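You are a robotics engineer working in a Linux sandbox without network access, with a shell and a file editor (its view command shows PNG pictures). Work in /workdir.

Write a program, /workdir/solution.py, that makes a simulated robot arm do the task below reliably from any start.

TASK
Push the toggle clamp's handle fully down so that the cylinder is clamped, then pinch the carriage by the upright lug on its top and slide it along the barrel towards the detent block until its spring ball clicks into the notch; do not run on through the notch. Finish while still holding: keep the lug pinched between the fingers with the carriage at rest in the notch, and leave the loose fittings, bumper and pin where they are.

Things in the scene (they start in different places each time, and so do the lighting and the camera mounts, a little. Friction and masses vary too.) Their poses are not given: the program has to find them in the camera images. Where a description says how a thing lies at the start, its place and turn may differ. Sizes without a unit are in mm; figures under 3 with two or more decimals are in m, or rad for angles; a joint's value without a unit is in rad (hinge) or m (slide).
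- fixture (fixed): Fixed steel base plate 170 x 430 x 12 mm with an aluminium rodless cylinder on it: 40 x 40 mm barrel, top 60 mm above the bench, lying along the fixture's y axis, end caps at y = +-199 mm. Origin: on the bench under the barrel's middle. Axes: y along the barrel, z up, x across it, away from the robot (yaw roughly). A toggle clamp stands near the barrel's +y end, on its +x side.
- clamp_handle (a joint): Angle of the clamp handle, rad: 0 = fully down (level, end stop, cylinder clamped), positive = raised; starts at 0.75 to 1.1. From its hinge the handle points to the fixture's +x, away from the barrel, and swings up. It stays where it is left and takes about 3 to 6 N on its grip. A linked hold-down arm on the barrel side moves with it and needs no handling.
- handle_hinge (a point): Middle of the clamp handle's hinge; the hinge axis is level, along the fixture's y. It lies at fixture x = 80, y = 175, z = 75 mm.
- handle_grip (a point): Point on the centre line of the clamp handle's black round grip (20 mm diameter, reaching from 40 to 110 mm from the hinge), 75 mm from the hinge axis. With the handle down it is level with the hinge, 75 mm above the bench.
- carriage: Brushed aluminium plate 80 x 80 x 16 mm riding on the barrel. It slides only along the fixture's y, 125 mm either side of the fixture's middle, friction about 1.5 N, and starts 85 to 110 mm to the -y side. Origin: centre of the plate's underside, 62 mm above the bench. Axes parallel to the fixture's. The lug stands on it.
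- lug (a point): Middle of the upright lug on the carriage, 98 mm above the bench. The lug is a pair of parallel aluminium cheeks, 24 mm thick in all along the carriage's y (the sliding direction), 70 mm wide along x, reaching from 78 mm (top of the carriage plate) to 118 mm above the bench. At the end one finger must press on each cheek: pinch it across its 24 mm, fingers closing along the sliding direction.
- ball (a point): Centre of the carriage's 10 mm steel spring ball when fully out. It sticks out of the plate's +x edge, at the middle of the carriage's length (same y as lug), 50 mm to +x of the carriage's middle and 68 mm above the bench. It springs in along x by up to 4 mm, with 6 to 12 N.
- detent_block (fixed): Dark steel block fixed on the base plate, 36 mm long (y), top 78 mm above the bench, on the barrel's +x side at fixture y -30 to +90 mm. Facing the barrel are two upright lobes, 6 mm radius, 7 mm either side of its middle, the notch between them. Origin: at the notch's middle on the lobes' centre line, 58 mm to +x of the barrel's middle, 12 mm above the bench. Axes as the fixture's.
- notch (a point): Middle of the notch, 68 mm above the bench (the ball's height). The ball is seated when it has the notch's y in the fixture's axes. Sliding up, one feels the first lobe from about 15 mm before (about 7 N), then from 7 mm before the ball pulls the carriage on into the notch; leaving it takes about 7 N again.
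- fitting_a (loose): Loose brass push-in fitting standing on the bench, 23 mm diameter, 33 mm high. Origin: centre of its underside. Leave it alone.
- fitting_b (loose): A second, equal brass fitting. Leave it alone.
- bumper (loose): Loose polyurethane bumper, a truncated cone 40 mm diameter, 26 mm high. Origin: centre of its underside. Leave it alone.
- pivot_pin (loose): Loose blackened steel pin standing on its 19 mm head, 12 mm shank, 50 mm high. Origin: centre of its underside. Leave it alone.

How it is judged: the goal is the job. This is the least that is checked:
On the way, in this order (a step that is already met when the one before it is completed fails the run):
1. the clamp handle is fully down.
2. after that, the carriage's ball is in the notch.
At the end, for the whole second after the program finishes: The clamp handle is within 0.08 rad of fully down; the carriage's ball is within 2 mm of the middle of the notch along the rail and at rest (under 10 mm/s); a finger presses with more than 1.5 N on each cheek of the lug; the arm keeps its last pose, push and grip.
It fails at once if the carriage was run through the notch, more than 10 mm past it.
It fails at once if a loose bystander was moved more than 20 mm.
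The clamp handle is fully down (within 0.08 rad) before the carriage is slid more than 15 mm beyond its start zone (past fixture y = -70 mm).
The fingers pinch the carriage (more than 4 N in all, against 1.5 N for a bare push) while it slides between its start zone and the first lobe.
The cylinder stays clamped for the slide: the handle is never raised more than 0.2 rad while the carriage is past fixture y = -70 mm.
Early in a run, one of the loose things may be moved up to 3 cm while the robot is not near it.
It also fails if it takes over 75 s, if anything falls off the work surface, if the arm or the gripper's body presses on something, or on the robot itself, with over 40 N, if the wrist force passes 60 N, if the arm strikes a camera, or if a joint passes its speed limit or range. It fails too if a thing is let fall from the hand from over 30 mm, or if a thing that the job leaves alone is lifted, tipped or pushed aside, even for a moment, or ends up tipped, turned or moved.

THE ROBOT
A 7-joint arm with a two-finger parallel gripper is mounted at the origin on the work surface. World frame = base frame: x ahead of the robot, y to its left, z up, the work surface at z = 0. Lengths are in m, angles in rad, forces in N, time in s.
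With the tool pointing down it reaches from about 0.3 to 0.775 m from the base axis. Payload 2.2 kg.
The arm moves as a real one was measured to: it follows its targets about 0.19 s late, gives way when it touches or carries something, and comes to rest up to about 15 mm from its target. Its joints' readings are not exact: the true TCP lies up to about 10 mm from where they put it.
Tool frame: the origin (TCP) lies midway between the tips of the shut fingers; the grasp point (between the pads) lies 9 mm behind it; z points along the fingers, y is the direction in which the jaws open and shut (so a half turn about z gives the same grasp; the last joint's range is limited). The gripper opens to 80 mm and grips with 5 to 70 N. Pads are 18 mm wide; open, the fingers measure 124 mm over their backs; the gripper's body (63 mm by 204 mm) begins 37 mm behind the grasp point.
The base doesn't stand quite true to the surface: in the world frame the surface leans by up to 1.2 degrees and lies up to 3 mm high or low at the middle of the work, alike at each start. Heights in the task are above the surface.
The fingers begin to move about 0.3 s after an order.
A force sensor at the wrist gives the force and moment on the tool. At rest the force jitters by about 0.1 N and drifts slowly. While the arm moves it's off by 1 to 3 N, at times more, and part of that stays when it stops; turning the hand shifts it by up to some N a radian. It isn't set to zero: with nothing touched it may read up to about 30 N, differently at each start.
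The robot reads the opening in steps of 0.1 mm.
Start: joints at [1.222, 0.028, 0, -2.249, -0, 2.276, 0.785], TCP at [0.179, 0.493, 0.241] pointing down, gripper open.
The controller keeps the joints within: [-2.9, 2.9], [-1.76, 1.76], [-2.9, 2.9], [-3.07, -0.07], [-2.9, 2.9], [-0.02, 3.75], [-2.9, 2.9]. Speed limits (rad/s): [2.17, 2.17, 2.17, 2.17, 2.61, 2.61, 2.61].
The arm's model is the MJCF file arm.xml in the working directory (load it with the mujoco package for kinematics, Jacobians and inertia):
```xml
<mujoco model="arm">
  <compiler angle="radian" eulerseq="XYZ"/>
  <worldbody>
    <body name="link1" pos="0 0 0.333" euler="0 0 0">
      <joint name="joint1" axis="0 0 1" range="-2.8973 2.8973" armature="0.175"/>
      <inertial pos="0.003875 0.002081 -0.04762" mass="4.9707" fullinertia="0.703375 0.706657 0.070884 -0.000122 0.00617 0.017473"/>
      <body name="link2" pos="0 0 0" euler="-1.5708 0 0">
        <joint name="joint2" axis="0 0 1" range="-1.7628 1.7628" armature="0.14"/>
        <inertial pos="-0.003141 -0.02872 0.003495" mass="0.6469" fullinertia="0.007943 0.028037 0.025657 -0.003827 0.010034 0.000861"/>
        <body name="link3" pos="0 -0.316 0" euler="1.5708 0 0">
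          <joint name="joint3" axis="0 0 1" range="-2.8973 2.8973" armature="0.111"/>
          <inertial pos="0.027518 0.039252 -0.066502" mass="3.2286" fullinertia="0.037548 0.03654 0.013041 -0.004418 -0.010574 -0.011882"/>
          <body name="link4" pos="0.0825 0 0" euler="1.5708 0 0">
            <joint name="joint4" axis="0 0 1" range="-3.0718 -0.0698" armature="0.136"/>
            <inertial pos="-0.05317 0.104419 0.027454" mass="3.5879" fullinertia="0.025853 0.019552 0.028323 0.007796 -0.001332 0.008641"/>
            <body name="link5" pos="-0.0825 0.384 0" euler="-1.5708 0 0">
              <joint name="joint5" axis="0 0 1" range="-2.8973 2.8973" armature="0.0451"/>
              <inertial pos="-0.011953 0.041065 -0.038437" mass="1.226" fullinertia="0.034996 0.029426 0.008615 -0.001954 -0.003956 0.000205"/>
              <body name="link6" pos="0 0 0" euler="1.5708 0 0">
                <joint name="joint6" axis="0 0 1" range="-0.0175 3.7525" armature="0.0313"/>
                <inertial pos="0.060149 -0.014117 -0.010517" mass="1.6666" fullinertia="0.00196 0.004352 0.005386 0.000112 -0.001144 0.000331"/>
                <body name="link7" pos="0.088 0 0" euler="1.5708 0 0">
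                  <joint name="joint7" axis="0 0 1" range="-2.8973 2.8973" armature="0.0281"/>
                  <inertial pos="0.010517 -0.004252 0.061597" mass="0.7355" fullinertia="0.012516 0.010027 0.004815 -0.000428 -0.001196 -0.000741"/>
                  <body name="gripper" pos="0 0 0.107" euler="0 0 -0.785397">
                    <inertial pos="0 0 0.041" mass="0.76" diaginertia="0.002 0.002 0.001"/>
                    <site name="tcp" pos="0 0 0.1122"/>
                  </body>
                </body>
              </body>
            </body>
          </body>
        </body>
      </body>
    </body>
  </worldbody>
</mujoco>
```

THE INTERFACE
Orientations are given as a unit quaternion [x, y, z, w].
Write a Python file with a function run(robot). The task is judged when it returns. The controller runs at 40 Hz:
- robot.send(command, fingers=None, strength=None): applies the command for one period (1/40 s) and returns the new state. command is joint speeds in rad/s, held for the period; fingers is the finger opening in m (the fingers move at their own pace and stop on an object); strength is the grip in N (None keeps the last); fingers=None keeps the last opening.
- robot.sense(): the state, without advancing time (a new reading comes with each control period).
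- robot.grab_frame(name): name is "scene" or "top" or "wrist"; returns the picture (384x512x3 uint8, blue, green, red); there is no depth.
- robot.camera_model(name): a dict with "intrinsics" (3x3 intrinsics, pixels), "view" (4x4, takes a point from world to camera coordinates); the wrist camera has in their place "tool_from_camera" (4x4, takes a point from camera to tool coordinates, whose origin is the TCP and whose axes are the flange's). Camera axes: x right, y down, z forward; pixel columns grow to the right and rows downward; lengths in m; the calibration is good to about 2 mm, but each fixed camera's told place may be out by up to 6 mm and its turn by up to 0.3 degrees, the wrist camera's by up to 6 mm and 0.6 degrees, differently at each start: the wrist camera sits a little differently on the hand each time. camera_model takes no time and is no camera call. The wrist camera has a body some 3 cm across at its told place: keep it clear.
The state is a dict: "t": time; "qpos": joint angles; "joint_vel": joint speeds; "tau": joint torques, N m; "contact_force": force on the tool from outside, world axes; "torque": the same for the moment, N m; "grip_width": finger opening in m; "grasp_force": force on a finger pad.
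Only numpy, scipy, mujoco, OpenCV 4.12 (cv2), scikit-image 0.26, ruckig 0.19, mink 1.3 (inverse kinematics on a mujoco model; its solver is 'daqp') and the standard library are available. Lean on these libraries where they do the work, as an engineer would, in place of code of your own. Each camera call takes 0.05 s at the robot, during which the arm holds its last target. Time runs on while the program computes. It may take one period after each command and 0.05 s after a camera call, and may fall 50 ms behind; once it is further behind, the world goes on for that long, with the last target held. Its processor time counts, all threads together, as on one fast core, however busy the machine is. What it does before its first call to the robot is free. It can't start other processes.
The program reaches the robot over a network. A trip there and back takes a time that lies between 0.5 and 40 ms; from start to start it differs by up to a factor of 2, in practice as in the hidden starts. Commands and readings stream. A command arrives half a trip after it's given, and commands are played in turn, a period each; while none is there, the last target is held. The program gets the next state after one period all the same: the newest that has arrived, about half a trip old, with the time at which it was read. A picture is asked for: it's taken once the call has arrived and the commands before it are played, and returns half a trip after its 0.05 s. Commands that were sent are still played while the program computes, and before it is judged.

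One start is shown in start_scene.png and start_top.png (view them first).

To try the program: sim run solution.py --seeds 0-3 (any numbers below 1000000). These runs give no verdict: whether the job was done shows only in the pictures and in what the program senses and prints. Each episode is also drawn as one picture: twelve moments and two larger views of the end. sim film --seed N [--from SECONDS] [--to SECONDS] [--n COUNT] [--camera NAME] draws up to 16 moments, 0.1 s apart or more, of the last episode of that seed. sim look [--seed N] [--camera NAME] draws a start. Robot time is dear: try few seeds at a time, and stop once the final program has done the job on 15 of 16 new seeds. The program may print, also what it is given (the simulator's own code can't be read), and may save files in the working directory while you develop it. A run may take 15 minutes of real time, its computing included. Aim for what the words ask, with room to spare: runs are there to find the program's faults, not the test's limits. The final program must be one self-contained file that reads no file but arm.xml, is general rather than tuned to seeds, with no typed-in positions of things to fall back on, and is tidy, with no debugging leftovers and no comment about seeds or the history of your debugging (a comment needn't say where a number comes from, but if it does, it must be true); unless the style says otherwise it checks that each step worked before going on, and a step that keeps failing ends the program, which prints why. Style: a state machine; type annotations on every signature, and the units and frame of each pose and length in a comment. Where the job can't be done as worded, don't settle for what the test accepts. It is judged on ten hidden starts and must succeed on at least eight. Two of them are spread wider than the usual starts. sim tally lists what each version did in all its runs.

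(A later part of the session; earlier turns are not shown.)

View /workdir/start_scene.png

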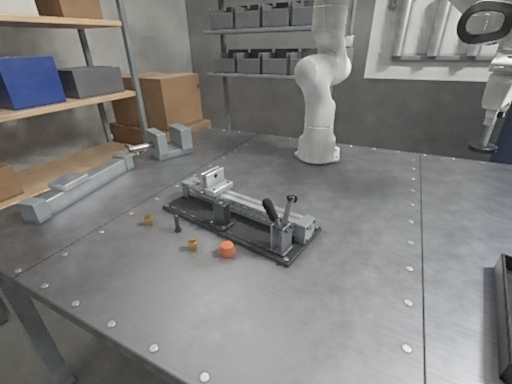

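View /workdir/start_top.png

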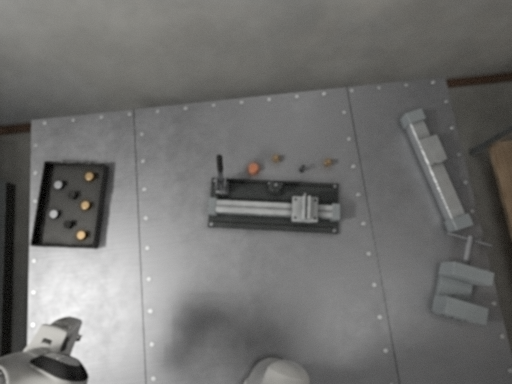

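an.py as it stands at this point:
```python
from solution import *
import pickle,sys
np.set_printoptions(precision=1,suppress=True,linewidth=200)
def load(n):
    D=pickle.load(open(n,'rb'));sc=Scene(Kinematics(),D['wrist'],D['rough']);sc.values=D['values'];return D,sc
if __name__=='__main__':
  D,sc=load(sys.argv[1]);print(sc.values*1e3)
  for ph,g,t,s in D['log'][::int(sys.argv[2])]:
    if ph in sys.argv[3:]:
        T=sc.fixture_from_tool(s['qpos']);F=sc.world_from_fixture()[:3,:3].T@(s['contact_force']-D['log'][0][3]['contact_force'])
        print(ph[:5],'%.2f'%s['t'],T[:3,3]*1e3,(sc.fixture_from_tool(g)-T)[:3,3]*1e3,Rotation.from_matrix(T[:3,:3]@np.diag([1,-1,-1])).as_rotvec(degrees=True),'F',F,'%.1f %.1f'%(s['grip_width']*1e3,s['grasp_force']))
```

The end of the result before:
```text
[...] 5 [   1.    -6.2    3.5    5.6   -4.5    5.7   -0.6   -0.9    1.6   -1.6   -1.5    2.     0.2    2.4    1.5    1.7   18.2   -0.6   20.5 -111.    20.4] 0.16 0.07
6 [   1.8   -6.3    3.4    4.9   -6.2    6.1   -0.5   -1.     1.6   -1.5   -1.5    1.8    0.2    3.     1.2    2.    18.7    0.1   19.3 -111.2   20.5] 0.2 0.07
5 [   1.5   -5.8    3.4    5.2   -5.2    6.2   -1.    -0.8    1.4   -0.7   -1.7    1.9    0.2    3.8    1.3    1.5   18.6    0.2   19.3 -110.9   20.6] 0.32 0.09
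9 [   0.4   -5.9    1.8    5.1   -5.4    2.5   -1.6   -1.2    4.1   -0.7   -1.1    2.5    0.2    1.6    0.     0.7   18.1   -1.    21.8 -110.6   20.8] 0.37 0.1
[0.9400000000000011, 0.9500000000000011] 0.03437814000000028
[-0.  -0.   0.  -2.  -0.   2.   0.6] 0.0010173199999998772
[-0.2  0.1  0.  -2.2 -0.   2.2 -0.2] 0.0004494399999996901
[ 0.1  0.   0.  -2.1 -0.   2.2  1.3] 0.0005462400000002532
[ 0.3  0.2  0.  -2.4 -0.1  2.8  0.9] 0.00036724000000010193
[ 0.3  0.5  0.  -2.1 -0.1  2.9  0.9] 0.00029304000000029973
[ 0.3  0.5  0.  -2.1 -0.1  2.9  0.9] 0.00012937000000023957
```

```bash
cd /workdir; cat solution.py devtail.py > dev.py; sim run dev.py --seeds 0; python an.py $(ls -t d/r_*|head -1) 6 push_handle pinch_lug slide seat
```

```text
seed 0: ran (34.98 s, 0.8 s of it while the program computed)
  peaks (forces smoothed over 0.04 s; joint_speed as a share of its limit): {'wrist_N': 17.39, 'joint_speed': 0.49}
  printed:
    Handle at 0.94 rad, carriage at y = -88.5 mm, notch at y = 80.0 mm.
    Handle down: pressed with 15 N and seen at 0.04 rad.
    Ball seen 1.0 mm from the middle of the notch.
    Done: the clamp is shut and the carriage is held in the notch.
    d/r_95058.pkl [534. -96.] yaw -12 [11, 8, 7, 4] rms 0.47 max 2.78 grip 0.023944 35.0 [-1.8 -2.4  0.7]
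seed 0 drawn, picture: /workdir/pics/film_5_0.png
1 run
[ -4.4  -6.2   1.2   4.4  -4.6  10.   -1.8  -4.2   2.5   2.6   3.2   4.    0.2   1.7  -1.5   1.1  18.1  -7.4  22.6 -88.3  80. ]
push_ 8.27 [ 76.9  75.8 271.6] [-1.3  1.1  0.3] [ -0.1   0.1 -35.6] F [ 0.7 -0.6 -0. ] 80.4 0.0
push_ 8.42 [ 76.9  76.  271.6] [ 1.2  6.5 -3.4] [ -0.2   0.1 -35.6] F [ 0.7 -0.9  0.1] 80.4 0.0
push_ 8.57 [ 76.6  78.9 270.8] [  8.4  20.7 -13.1] [ -0.5   0.  -34.3] F [ 0.7 -1.9 -0.4] 77.1 0.0
push_ 8.72 [ 83.9  92.2 266.5] [  8.8  35.  -23.5] [ -0.4  -2.2 -29. ] F [ 1.1 -2.2  2.3] 63.1 0.0
push_ 8.87 [ 94.3 118.7 252.6] [  2.7  36.4 -22. ] [ -0.1  -6.2 -20.1] F [ 0.1 -1.4 -0.8] 48.2 0.0
push_ 9.02 [ 98.3 150.7 233.3] [-0.3 21.  -9.4] [ -0.1  -9.9 -10.3] F [ 0.7 -0.3  0.6] 33.1 0.0
push_ 9.17 [ 97.  174.1 219.4] [1.1 1.5 3.1] [ -0.1 -12.2  -3.2] F [ 0.8  0.3 -0.8] 18.2 0.0
push_ 9.32 [ 96.1 180.9 215.7] [ 2.  -5.4  6.8] [ -0.2 -13.2   0.1] F [ 0.4  0.1 -0.3] 3.4 0.0
push_ 9.47 [ 98.1 180.3 216.7] [ 0.  -4.7  5.8] [ -0.2 -13.7   1.1] F [ 0.8 -0.8  0.3] 0.4 0.0
push_ 9.62 [ 99.7 178.7 217.8] [-1.6 -3.2  4.5] [ -0.1 -14.    1.3] F [ 1.1 -0.5  0.4] 0.4 0.0
push_ 9.77 [100.6 177.2 219.3] [-2.6 -1.6 -0.5] [ -0.1 -14.2   1.1] F [ 0.5 -0.5  0.4] 0.4 0.0
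push_ 9.92 [100.6 176.  219. ] [-2.6 -0.4 -9.3] [ -0.  -14.4   1. ] F [ 0.8 -0.3  0.4] 0.4 0.0
push_ 10.07 [ 98.5 175.  214.6] [ -0.5   0.7 -18.8] [  0.  -14.5   1. ] F [ 0.9 -0.   0.2] 0.4 0.0
push_ 10.22 [ 95.1 173.9 205.7] [  2.9   1.8 -24.8] [  0.2 -14.5   1.1] F [-0.2 -0.4  0.7] 0.4 0.0
push_ 10.37 [ 93.2 173.4 191.3] [  4.7   2.4 -23.1] [  0.2 -14.4   1.2] F [ 0.8 -1.3 -0.1] 0.4 0.0
push_ 10.52 [ 93.2 173.4 174.8] [  4.8   2.3 -14.1] [  0.2 -14.3   1. ] F [ 0.8 -0.9  0.3] 0.4 0.0
push_ 10.67 [ 93.3 173.7 161.5] [ 4.6  2.1 -2.9] [  0.2 -14.2   0.7] F [ 1.4 -0.9  0.7] 0.4 0.0
push_ 10.82 [ 93.1 173.9 155.1] [4.8 1.9 3.5] [  0.2 -14.2   0.5] F [ 0.5 -1.  -0.1] 0.4 0.0
push_ 10.97 [ 93.7 174.  155.1] [4.2 1.7 3.4] [  0.2 -14.2   0.3] F [ 0.6 -0.3  0.1] 0.4 0.0
push_ 11.12 [ 95.5 174.6 157.2] [2.4 1.2 1.4] [  0.3 -14.5   0.2] F [ 0.3 -1.   0.1] 0.4 0.0
push_ 11.27 [ 96.9 175.2 158.7] [ 2.   0.6 -0.4] [  0.3 -14.7   0.1] F [ 0.4 -0.6  0.3] 0.4 0.0
push_ 11.42 [ 98.  175.6 159.4] [ 6.6  0.3 -3. ] [  0.4 -14.8   0.1] F [ 0.3 -1.1 -0.2] 0.4 0.0
push_ 11.57 [101.9 175.7 159. ] [ 8.3  0.2 -4.9] [  0.4 -15.    0. ] F [ 0.2 -0.4  0.4] 0.4 0.0
push_ 11.72 [107.7 175.6 156.7] [ 8.   0.3 -5.2] [  0.5 -15.1  -0.1] F [ 0.6 -1.   0.6] 0.4 0.0
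push_ 11.87 [114.  175.7 153. ] [ 7.   0.3 -4.6] [  0.5 -15.2  -0.3] F [-0.  -0.9  0.3] 0.4 0.0
push_ 12.02 [119.3 175.9 149.5] [ 6.7  0.1 -4.7] [  0.4 -15.1  -0.4] F [-1.7 -1.4  1.9] 0.4 1.6
push_ 12.17 [123.2 175.9 147.1] [ 7.6  0.2 -6.1] [  0.3 -14.8  -0.5] F [-2.  -1.1  1.8] 0.4 1.6
push_ 12.32 [127.7 176.  143.7] [ 7.5  0.2 -6.9] [  0.2 -14.6  -0.6] F [-1.8 -0.6  2.2] 0.4 1.6
push_ 12.47 [132.8 175.9 139.2] [ 6.7  0.2 -7. ] [  0.1 -14.6  -0.5] F [-2.3 -0.2  2.6] 0.4 1.6
push_ 12.62 [137.8 175.9 134. ] [ 5.5  0.3 -6.7] [  0.  -14.5  -0.3] F [-2.  -0.5  2.9] 0.4 1.6
push_ 12.77 [142.3 175.9 128.5] [ 4.4  0.4 -6.2] [ -0.  -14.5  -0.1] F [-2.  -0.7  2.6] 0.4 1.5
push_ 12.92 [146.1 175.9 122.9] [ 3.7  0.4 -6. ] [ -0.1 -14.4   0.1] F [-1.7 -1.   2.2] 0.4 1.5
push_ 13.07 [149.3 175.9 117.4] [ 3.2  0.5 -6.1] [ -0.1 -14.3   0.2] F [-1.4 -0.2  2.6] 0.4 1.4
push_ 13.22 [151.9 175.9 112. ] [ 2.6  0.5 -5.8] [ -0.2 -14.2   0.3] F [-1.8 -0.7  2.9] 0.4 1.4
push_ 13.37 [154.  175.9 106.9] [ 1.9  0.5 -4.3] [ -0.2 -14.    0.3] F [-1.9 -0.3  2.7] 0.4 1.6
push_ 13.52 [155.4 175.9 103.1] [ 1.4  0.5 -3.5] [ -0.3 -13.9   0.3] F [-2.4  0.   3.2] 0.4 1.6
push_ 13.67 [156.4 175.9 100.2] [ 1.1  0.5 -3.2] [ -0.2 -13.8   0.2] F [-1.7 -0.6  3. ] 0.4 1.6
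push_ 13.82 [157.  175.9  97.9] [ 1.   0.5 -3.1] [ -0.2 -13.7   0.2] F [-1.6 -0.8  3.1] 0.4 1.6
push_ 13.97 [157.5 176.   96. ] [ 0.9  0.5 -3. ] [ -0.1 -13.6   0.1] F [-2.  -0.5  3.8] 0.4 1.6
push_ 14.12 [158.  176.   94.2] [ 0.8  0.4 -2.8] [ -0.1 -13.6   0.1] F [-1.6 -0.6  3.6] 0.4 1.6
push_ 14.27 [158.4 176.1  92.3] [ 0.6  0.4 -2.6] [  0.  -13.8   0.1] F [-2.  -1.1  3.4] 0.4 1.6
push_ 14.42 [158.9 176.1  90.3] [ 0.5  0.4 -2.2] [  0.1 -14.    0.1] F [-1.6 -0.7  3.6] 0.4 1.6
push_ 14.57 [159.  176.1  90. ] [ 0.5  0.3 -3.6] [  0.1 -14.    0.1] F [-3.6 -1.2  5.7] 0.4 2.6
push_ 14.72 [159.1 176.2  89.9] [ 0.7  0.3 -5.1] [  0.1 -14.1   0.1] F [-4.6 -1.6  6.8] 0.4 3.2
push_ 14.87 [159.1 176.2  89.8] [ 0.8  0.3 -6.7] [  0.1 -14.1   0.1] F [-6.  -1.7  8.2] 0.4 4.0
push_ 15.02 [159.2 176.2  89.6] [ 0.9  0.2 -8.2] [  0.2 -14.1   0.1] F [-7.4 -2.3 10. ] 0.4 4.9
push_ 15.17 [159.2 176.3  89.4] [ 0.9  0.2 -9.7] [  0.2 -14.1   0.1] F [-8.9 -2.6 12.4] 0.4 6.0
push_ 15.32 [159.2 176.3  89.3] [ 0.9  0.2 -9.8] [  0.2 -14.1   0.1] F [-9.7 -3.1 13.9] 0.4 6.7
push_ 15.47 [159.2 176.3  89.3] [ 0.9  0.2 -9.7] [  0.2 -14.1   0.1] F [-9.7 -3.  13.8] 0.4 6.7
push_ 15.62 [159.2 176.2  89.2] [ 0.4  0.2 -7.5] [  0.2 -14.1   0.1] F [-9.4 -3.  14.3] 0.4 6.9
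push_ 15.77 [159.2 176.3  89.2] [-1.1  0.2 -1. ] [  0.2 -14.1   0.1] F [-9.4 -3.1 14.4] 0.4 6.9
push_ 15.92 [159.2 176.3  89.3] [-3.4  0.1  8.3] [  0.2 -14.1   0.1] F [-9.3 -2.9 13.2] 0.4 6.4
push_ 16.07 [159.2 176.3  89.7] [-5.5  0.1 16.5] [  0.2 -14.1   0.1] F [-6.1 -2.2  8.2] 0.4 3.9
push_ 16.22 [159.6 176.5  90.4] [-6.9 -0.1 20.3] [  0.2 -14.3   0.1] F [-1.7 -1.4  2.7] 0.4 1.2
push_ 16.37 [160.7 177.   91.3] [-8.3 -0.6 20.1] [  0.4 -14.7   0.1] F [ 0.6 -0.9  0.5] 0.4 0.0
push_ 16.52 [160.6 176.9  92.1] [-8.2 -0.6 20.2] [  0.4 -14.7   0.1] F [ 0.6 -0.2  0.4] 0.4 0.0
push_ 16.67 [159.3 176.6  93.7] [-6.8 -0.3 26.5] [  0.4 -14.7   0.1] F [ 0.5 -0.3  0.2] 0.4 0.0
push_ 16.82 [158.5 176.4  99.6] [-6.  -0.2 38.6] [  0.4 -14.9   0.1] F [ 0.8 -0.3 -0. ] 0.4 0.0
push_ 16.97 [158.1 176.3 114. ] [-5.5 -0.2 49.9] [  0.4 -15.1   0.1] F [ 0.3 -1.2 -0.5] 0.4 0.0
push_ 17.12 [157.4 176.4 139.6] [-4.7 -0.3 50.8] [  0.3 -14.8   0.1] F [0.7 0.1 1.1] 0.4 0.0
push_ 17.27 [155.7 176.7 171.5] [-2.9 -0.7 39. ] [  0.2 -14.5   0.1] F [ 0.7 -0.8  1.2] 0.4 0.0
push_ 17.42 [152.8 176.7 200.2] [-0.1 -0.8 20.3] [  0.2 -14.3   0.1] F [ 0.2 -0.4 -0.3] 0.4 0.0
push_ 17.57 [150.5 176.5 218.7] [ 2.3 -0.5  3.6] [  0.3 -14.3   0.2] F [ 0.1  0.9 -0.1] 0.4 0.0
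push_ 17.72 [149.2 176.2 224.5] [ 3.1 -2.9 -1.5] [  0.3 -14.3   0.2] F [-0.  -0.1  0.6] 0.4 0.0
push_ 17.87 [148.2 175.6 223. ] [ -0.1 -26.    5.2] [  0.3 -14.1   0.2] F [0.7 0.5 0.2] 0.4 0.0
push_ 18.02 [146.9 163.4 222.3] [ -8.4 -52.2  14. ] [  0.2 -13.8   0.4] F [-0.4  1.6 -0.7] 0.4 0.0
push_ 18.17 [143.8 127.5 227.6] [-13.7 -42.7  13.8] [ -0.  -13.4   0.2] F [ 1.  -0.6 -1. ] 0.4 0.0
push_ 18.32 [136.4  87.4 237. ] [-7.8 -6.9  5.2] [ -0.2 -13.2  -0.2] F [ 0.7 -1.7  0.7] 0.4 0.0
push_ 18.47 [128.2  70.3 244.6] [ 0.4 10.2 -2.4] [ -0.3 -13.2  -0.3] F [ 0.7 -1.8  0.1] 0.4 0.0
push_ 18.62 [123.2  73.1 247.2] [ 5.3  7.5 -4.9] [ -0.1 -13.5   0. ] F [ 0.1 -0.1  0.6] 0.4 0.0
push_ 18.77 [121.4  77.9 245.7] [ 7.1  2.7 -3.5] [  0.1 -13.7   0.5] F [ 0.4 -0.5  0.4] 0.4 0.0
push_ 18.92 [120.8  78.9 244.6] [ 7.8  1.6 -2.3] [  0.2 -13.7   0.6] F [ 0.8 -0.6  0.2] 0.4 0.0
pinch 19.24 [120.8  79.  244.6] [ 7.8  1.6 -2.3] [  0.2 -13.7   0.6] F [ 0.7 -0.5  0.4] 0.4 0.0
pinch 19.39 [120.9  79.  244.6] [ 4.1 -6.8 -5.9] [  0.2 -13.7   0.6] F [ 0.8 -0.5  0.3] 0.4 0.0
pinch 19.54 [119.6  76.6 242.5] [-13.1 -42.1 -20.2] [  0.1 -13.5   0.4] F [1.  0.7 1.4] 0.9 0.0
pinch 19.69 [110.7  52.6 228.4] [-40.6 -74.4 -31.2] [ -0.4 -11.8   0.3] F [ 1.1  1.5 -0.2] 12.8 0.0
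pinch 19.84 [ 86.8  -3.1 201.2] [-56.  -64.  -25.4] [-1.  -8.2 -0.1] F [ 0.4 -1.9 -1.4] 27.7 0.0
pinch 19.99 [ 49.6 -64.  173.7] [-39.2 -22.4  -7.6] [-1.  -4.1 -0.6] F [ 1.4 -2.6 -0.5] 42.8 0.0
pinch 20.14 [ 17.1 -97.6 159. ] [-9.1  9.1  6. ] [-0.5 -1.4 -0.8] F [ 0.2 -4.  -1. ] 57.2 0.0
pinch 20.29 [  3.7 -99.6 158.9] [ 4.3 11.1  6.1] [-0.2 -0.5 -0.4] F [ 0.1 -1.2  0.1] 59.9 0.0
pinch 20.44 [  1.8 -90.2 164.3] [6.2 1.7 0.7] [ 0.1 -0.4  0.3] F [0.5 0.3 0.6] 60.0 0.0
pinch 20.59 [  2.  -85.4 167.7] [ 6.  -3.1 -2.7] [ 0.2 -0.4  0.8] F [ 1.2 -0.1  0.2] 60.0 0.0
pinch 20.74 [  1.8 -84.9 167.9] [ 6.2 -3.6 -2.9] [ 0.2 -0.3  0.8] F [ 0.6 -0.5 -0.1] 60.0 0.0
pinch 20.89 [  1.5 -84.8 167.8] [ 6.5 -3.7 -2.8] [ 0.2 -0.3  0.8] F [ 0.7 -0.7  0.1] 60.0 0.0
pinch 21.04 [  1.4 -84.9 167.8] [ 6.6 -3.6 -3. ] [ 0.2 -0.3  0.8] F [ 0.5 -0.4  0.2] 60.0 0.0
pinch 21.19 [  1.5 -85.7 168.1] [ 6.5 -2.8 -5.7] [ 0.2 -0.2  0.7] F [ 0.8 -0.4  0.4] 60.0 0.0
pinch 21.34 [  2.  -86.9 167.5] [  6.   -1.6 -11.5] [ 0.2 -0.2  0.6] F [ 0.7 -0.5  0.6] 60.0 0.0
pinch 21.49 [  2.1 -87.7 163. ] [  5.9  -0.8 -16.6] [0.2 0.2 0.3] F [ 0.2 -0.5  0.2] 60.0 0.0
pinch 21.64 [  1.5 -87.8 153.9] [  6.5  -0.7 -18.1] [0.4 1.  0.2] F [0.6 0.3 0.2] 60.0 0.0
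pinch 21.79 [  2.7 -87.9 142.2] [  5.3  -0.6 -16.9] [0.4 1.2 0. ] F [0.5 0.3 0.7] 60.0 0.0
pinch 21.94 [  4.2 -88.  129.2] [  3.8  -0.6 -14.3] [ 0.3  1.1 -0. ] F [1.  0.3 0.9] 60.0 0.0
pinch 22.09 [  5.4 -88.1 116.5] [  2.6  -0.5 -11.9] [ 0.2  0.9 -0.1] F [ 0.9 -0.8  0.5] 60.0 0.0
pinch 22.24 [  6.4 -88.3 105.4] [ 1.6 -0.2 -8.2] [ 0.2  0.6 -0.1] F [ 0.2 -0.6  0.5] 60.0 0.0
pinch 22.39 [  7.1 -88.5  96.6] [ 0.9 -0.1 -3. ] [ 0.1  0.4 -0.1] F [ 0.3  0.  -0.3] 60.0 0.0
pinch 22.54 [  7.8 -88.6  91.6] [0.2 0.1 1.4] [ 0.1  0.3 -0.1] F [ 0.7 -0.4 -0.2] 60.0 0.0
pinch 22.69 [  8.5 -88.7  90.5] [-0.5  0.2  2.5] [ 0.1  0.2 -0.1] F [ 0.6 -0.6  0.2] 60.0 0.0
pinch 22.84 [  9.3 -88.7  91. ] [-1.3  0.2  2. ] [ 0.1  0.1 -0.1] F [ 0.9 -0.2  0.1] 60.0 0.0
pinch 22.99 [  9.7 -88.7  91.2] [-1.7  0.2  1.8] [ 0.1  0.1 -0.1] F [ 0.5 -0.2  0.2] 60.0 0.0
pinch 23.14 [  9.7 -88.7  91.3] [-1.7  0.2  1.7] [ 0.1  0.1 -0.1] F [ 0.6 -0.3  0.1] 60.0 0.0
pinch 23.29 [  9.8 -88.7  91.3] [-1.8  0.2  1.7] [ 0.   0.  -0.1] F [ 0.7 -0.3  0.2] 60.0 0.0
pinch 23.44 [  9.8 -88.7  91.3] [-1.8  0.2  1.7] [ 0.   0.  -0.1] F [ 0.5 -0.3  0.1] 60.0 0.0
pinch 23.59 [  9.8 -88.7  91.3] [-1.8  0.2  1.7] [ 0.   0.  -0.1] F [ 0.7 -0.4  0.3] 49.9 0.0
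pinch 23.74 [  9.8 -88.7  91.3] [-1.8  0.2  1.7] [ 0.   0.  -0.1] F [ 0.7 -0.4  0.1] 35.2 0.0
pinch 23.89 [  9.9 -88.4  91.3] [-1.9 -0.1  1.7] [ 0.  0. -0.] F [-1.2 -1.   1.6] 23.9 35.0
pinch 24.04 [  9.9 -88.4  91.3] [-1.9 -0.1  1.7] [ 0.  0. -0.] F [-1.2 -0.4  1.1] 23.9 35.0
pinch 24.19 [  9.9 -88.4  91.3] [-1.9 -0.1  1.7] [ 0.  0. -0.] F [-1.1 -0.5  1.1] 23.9 35.0
pinch 24.34 [  9.9 -88.4  91.3] [-1.9 -0.1  1.7] [ 0.  0. -0.] F [-1.1 -0.6  1.1] 23.9 35.0
slide 24.49 [  9.9 -88.4  91.3] [-1.9  0.3  1.7] [ 0.  0. -0.] F [-1.  -0.4  1.1] 23.9 35.0
slide 24.64 [  9.9 -88.4  91.3] [-1.9  3.   1.7] [ 0.  0. -0.] F [-1.1 -0.5  1. ] 23.9 35.0
slide 24.79 [  9.9 -88.4  91.3] [-1.9  8.4  1.7] [ 0.  0. -0.] F [-1.4 -2.2  1.1] 23.9 35.0
slide 24.94 [  9.9 -87.2  91.3] [-1.9 14.5  1.7] [0.  0.  0.1] F [-2.7 -2.2  2.5] 23.9 35.0
slide 25.09 [  9.9 -82.3  91.3] [-1.9 17.1  1.7] [0.1 0.1 0.1] F [-2.7 -2.2  2.3] 23.9 35.0
slide 25.24 [  9.9 -74.3  91.3] [-1.9 16.7  1.7] [0.1 0.1 0.1] F [-2.2 -3.3  2.9] 23.9 35.0
slide 25.39 [  9.8 -65.9  91.3] [-1.8 15.8  1.7] [0.1 0.2 0.1] F [-3.  -2.3  2.4] 23.9 35.0
slide 25.54 [  9.8 -58.2  91.3] [-1.8 15.5  1.7] [0.1 0.3 0.1] F [-2.5 -2.4  2.1] 23.9 35.0
slide 25.69 [  9.8 -50.7  91.3] [-1.8 15.6  1.7] [0.1 0.3 0.1] F [-3.7 -2.5  2.6] 23.9 35.0
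slide 25.84 [  9.8 -43.3  91.3] [-1.8 15.6  1.7] [0.1 0.3 0.1] F [-2.8 -2.5  2.4] 23.9 35.0
slide 25.99 [  9.8 -35.7  91.3] [-1.8 15.5  1.7] [0.1 0.4 0.1] F [-3.4 -2.4  2.4] 23.9 35.0
slide 26.14 [  9.8 -28.1  91.3] [-1.8 15.5  1.7] [0.1 0.4 0.1] F [-2.3 -2.5  1.4] 23.9 35.0
slide 26.29 [  9.8 -20.5  91.4] [-1.8 15.4  1.7] [0.1 0.4 0.1] F [-3.1 -2.1  1.8] 23.9 35.0
slide 26.44 [  9.8 -13.   91.4] [-1.8 15.3  1.6] [0.1 0.4 0.1] F [-2.7 -2.8  2.1] 23.9 35.0
slide 26.59 [ 9.8 -5.4 91.4] [-1.8 15.2  1.6] [0.1 0.4 0.1] F [-3.5 -2.5  2.5] 23.9 35.0
slide 26.74 [ 9.7  2.2 91.4] [-1.7 15.1  1.6] [0.1 0.4 0.1] F [-2.2 -2.7  1.5] 23.9 35.0
slide 26.89 [ 9.7  9.7 91.4] [-1.7 15.1  1.6] [0.1 0.4 0.1] F [ 0.4 -1.7 -0.4] 23.9 35.0
slide 27.04 [ 9.7 17.2 91.5] [-1.7 15.1  1.5] [0.1 0.3 0.1] F [ 2.6 -2.6 -3.4] 23.9 35.0
slide 27.19 [ 9.7 24.6 91.5] [-1.7 15.3  1.5] [0.1 0.2 0.1] F [ 3.4 -2.3 -3.6] 23.9 35.0
slide 27.34 [ 9.6 31.9 91.5] [-1.6 15.4  1.5] [0.1 0.1 0.1] F [ 4.8 -1.6 -4.5] 23.9 35.0
slide 27.49 [ 9.6 39.2 91.5] [-1.6 14.3  1.5] [0.1 0.1 0.1] F [ 4.7 -1.7 -3.7] 23.9 35.0
slide 27.64 [ 9.6 45.9 91.5] [-1.6 11.1  1.5] [0.1 0.1 0.1] F [ 4.3 -1.8 -3.9] 23.9 35.0
slide 27.79 [ 9.6 50.6 91.5] [-1.6  7.4  1.5] [0.1 0.1 0.1] F [ 4.6 -1.6 -4. ] 23.9 35.0
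slide 27.94 [ 9.6 52.3 91.5] [-1.6  5.7  1.5] [0.1 0.  0.1] F [ 4.5 -2.  -4. ] 23.9 35.0
slide 28.09 [ 9.6 52.4 91.5] [-1.6  5.7  1.5] [0.1 0.  0.1] F [ 4.4 -1.6 -4.1] 23.9 35.0
slide 28.24 [ 9.6 52.4 91.5] [-1.6  5.7  1.5] [0.1 0.  0.1] F [ 4.4 -1.7 -3.9] 23.9 35.0
seat 28.39 [ 9.6 52.4 91.5] [-1.6  5.7  1.5] [0.1 0.  0.1] F [ 4.3 -1.6 -4. ] 23.9 35.0
seat 28.61 [ 9.6 52.4 91.5] [-1.6  6.9  1.5] [0.1 0.  0.1] F [ 4.3 -1.8 -4. ] 23.9 35.0
seat 28.76 [ 9.6 52.5 91.5] [-1.6  7.9  1.5] [0.1 0.  0.1] F [ 4.4 -2.  -3.8] 23.9 35.0
seat 28.91 [ 9.6 53.3 91.5] [-1.6  8.3  1.5] [0.1 0.  0.1] F [ 4.3 -2.1 -3.8] 23.9 35.0
seat 29.06 [ 9.6 54.7 91.5] [-1.6  8.2  1.5] [0.1 0.  0.1] F [ 4.4 -1.9 -3.7] 23.9 35.0
seat 29.21 [ 9.6 56.  91.5] [-1.6  8.   1.5] [0.1 0.  0.1] F [ 4.6 -2.4 -3.9] 23.9 35.0
seat 29.36 [ 9.6 57.2 91.5] [-1.6  8.   1.5] [0.1 0.  0.1] F [ 4.5 -2.2 -3.7] 23.9 35.0
seat 29.51 [ 9.6 58.3 91.6] [-1.6  8.1  1.4] [0.1 0.  0.1] F [ 4.3 -1.8 -4. ] 23.9 35.0
seat 29.66 [ 9.6 59.5 91.6] [-1.6  8.1  1.4] [ 0.1 -0.   0.1] F [ 4.6 -2.1 -4.1] 23.9 35.0
seat 29.81 [ 9.6 60.7 91.6] [-1.6  8.1  1.4] [ 0.1 -0.   0.1] F [ 4.4 -1.5 -3.7] 23.9 35.0
seat 29.96 [ 9.6 61.9 91.6] [-1.6  8.1  1.4] [ 0.1 -0.   0.1] F [ 4.5 -1.7 -3.8] 23.9 35.0
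seat 30.11 [ 9.6 63.1 91.6] [-1.6  8.1  1.4] [ 0.1 -0.   0.1] F [ 4.4 -2.3 -3.6] 23.9 35.0
seat 30.26 [ 9.6 64.3 91.6] [-1.6  8.1  1.4] [ 0.1 -0.   0.1] F [ 4.4 -1.7 -3.7] 23.9 35.0
seat 30.41 [ 9.6 65.4 91.6] [-1.6  8.2  1.4] [ 0.1 -0.   0.1] F [ 4.7 -4.2 -3.5] 23.9 35.0
seat 30.56 [ 9.6 65.4 91.6] [-1.6  9.4  1.4] [ 0.1 -0.   0.1] F [ 4.3 -3.3 -3.4] 23.9 35.0
seat 30.71 [ 9.6 65.4 91.6] [-1.6 10.6  1.4] [ 0.1 -0.   0.1] F [ 4.5 -3.8 -3.6] 23.9 35.0
seat 30.86 [ 9.6 65.5 91.6] [-1.6 11.8  1.4] [ 0.1 -0.   0.1] F [ 4.4 -4.5 -3.4] 23.9 35.0
seat 31.01 [ 9.6 65.5 91.6] [-1.6 12.9  1.4] [ 0.1 -0.   0.1] F [ 4.5 -5.1 -3.4] 23.9 35.0
seat 31.16 [ 9.6 65.5 91.6] [-1.6 14.1  1.4] [ 0.1 -0.   0. ] F [ 4.4 -5.6 -3.3] 23.9 35.0
seat 31.31 [ 9.6 65.6 91.6] [-1.6 15.2  1.4] [ 0.1 -0.   0. ] F [ 4.5 -6.3 -3.2] 23.9 35.0
seat 31.46 [ 9.6 65.6 91.6] [-1.6 16.4  1.4] [ 0.1 -0.   0. ] F [ 4.2 -7.  -3.1] 23.9 35.0
seat 31.61 [ 9.6 65.7 91.6] [-1.6 17.5  1.4] [ 0.1 -0.   0. ] F [ 4.3 -7.5 -3. ] 23.9 35.0
seat 31.76 [ 9.6 65.7 91.6] [-1.6 18.7  1.4] [ 0.1 -0.   0. ] F [ 4.1 -8.  -3. ] 23.9 35.0
seat 31.91 [ 9.6 66.3 91.6] [-1.6 19.3  1.4] [ 0.1 -0.1  0. ] F [ 4.4 -8.3 -3.2] 23.9 35.0
seat 32.06 [ 9.6 67.8 91.6] [-1.6 19.   1.4] [ 0.1 -0.1  0. ] F [ 3.9 -7.  -2.7] 23.9 35.0
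seat 32.21 [ 9.6 71.  91.6] [-1.6 17.   1.4] [ 0.1 -0.1  0.1] F [ 4.3 -5.  -3.2] 23.9 35.0
seat 32.36 [ 9.6 77.9 91.6] [-1.6 11.3  1.4] [ 0.1 -0.1  0.1] F [ 4.7  0.6 -4.2] 23.9 35.0
seat 32.51 [ 9.6 82.1 91.6] [-1.6  7.1  1.4] [ 0.2 -0.2  0.1] F [ 3.8 -3.5 -2.7] 23.9 35.0
seat 32.66 [ 9.6 82.  91.6] [-1.6  6.1  1.4] [ 0.2 -0.2  0.1] F [ 4.  -3.5 -2.9] 23.9 35.0
seat 32.81 [ 9.6 82.  91.6] [-1.6  5.1  1.4] [ 0.2 -0.2  0.1] F [ 3.8 -3.1 -2.9] 23.9 35.0
seat 32.96 [ 9.6 82.  91.6] [-1.6  4.3  1.4] [ 0.2 -0.2  0.1] F [ 3.8 -2.9 -3.1] 23.9 35.0
seat 33.11 [ 9.7 82.  91.6] [-1.7  3.6  1.4] [ 0.2 -0.2  0. ] F [ 3.3 -2.8 -2.5] 23.9 35.0
seat 33.26 [ 9.7 81.8 91.6] [-1.7  3.1  1.4] [ 0.2 -0.2  0. ] F [ 1.9 -2.9 -1.1] 23.9 35.0
seat 33.41 [ 9.7 81.6 91.6] [-1.7  2.6  1.4] [ 0.1 -0.2  0. ] F [ 0.5 -3.   0. ] 23.9 35.0
seat 33.56 [ 9.7 81.4 91.6] [-1.7  2.7  1.4] [ 0.1 -0.2 -0. ] F [-0.8 -3.3  1.2] 23.9 35.0
```

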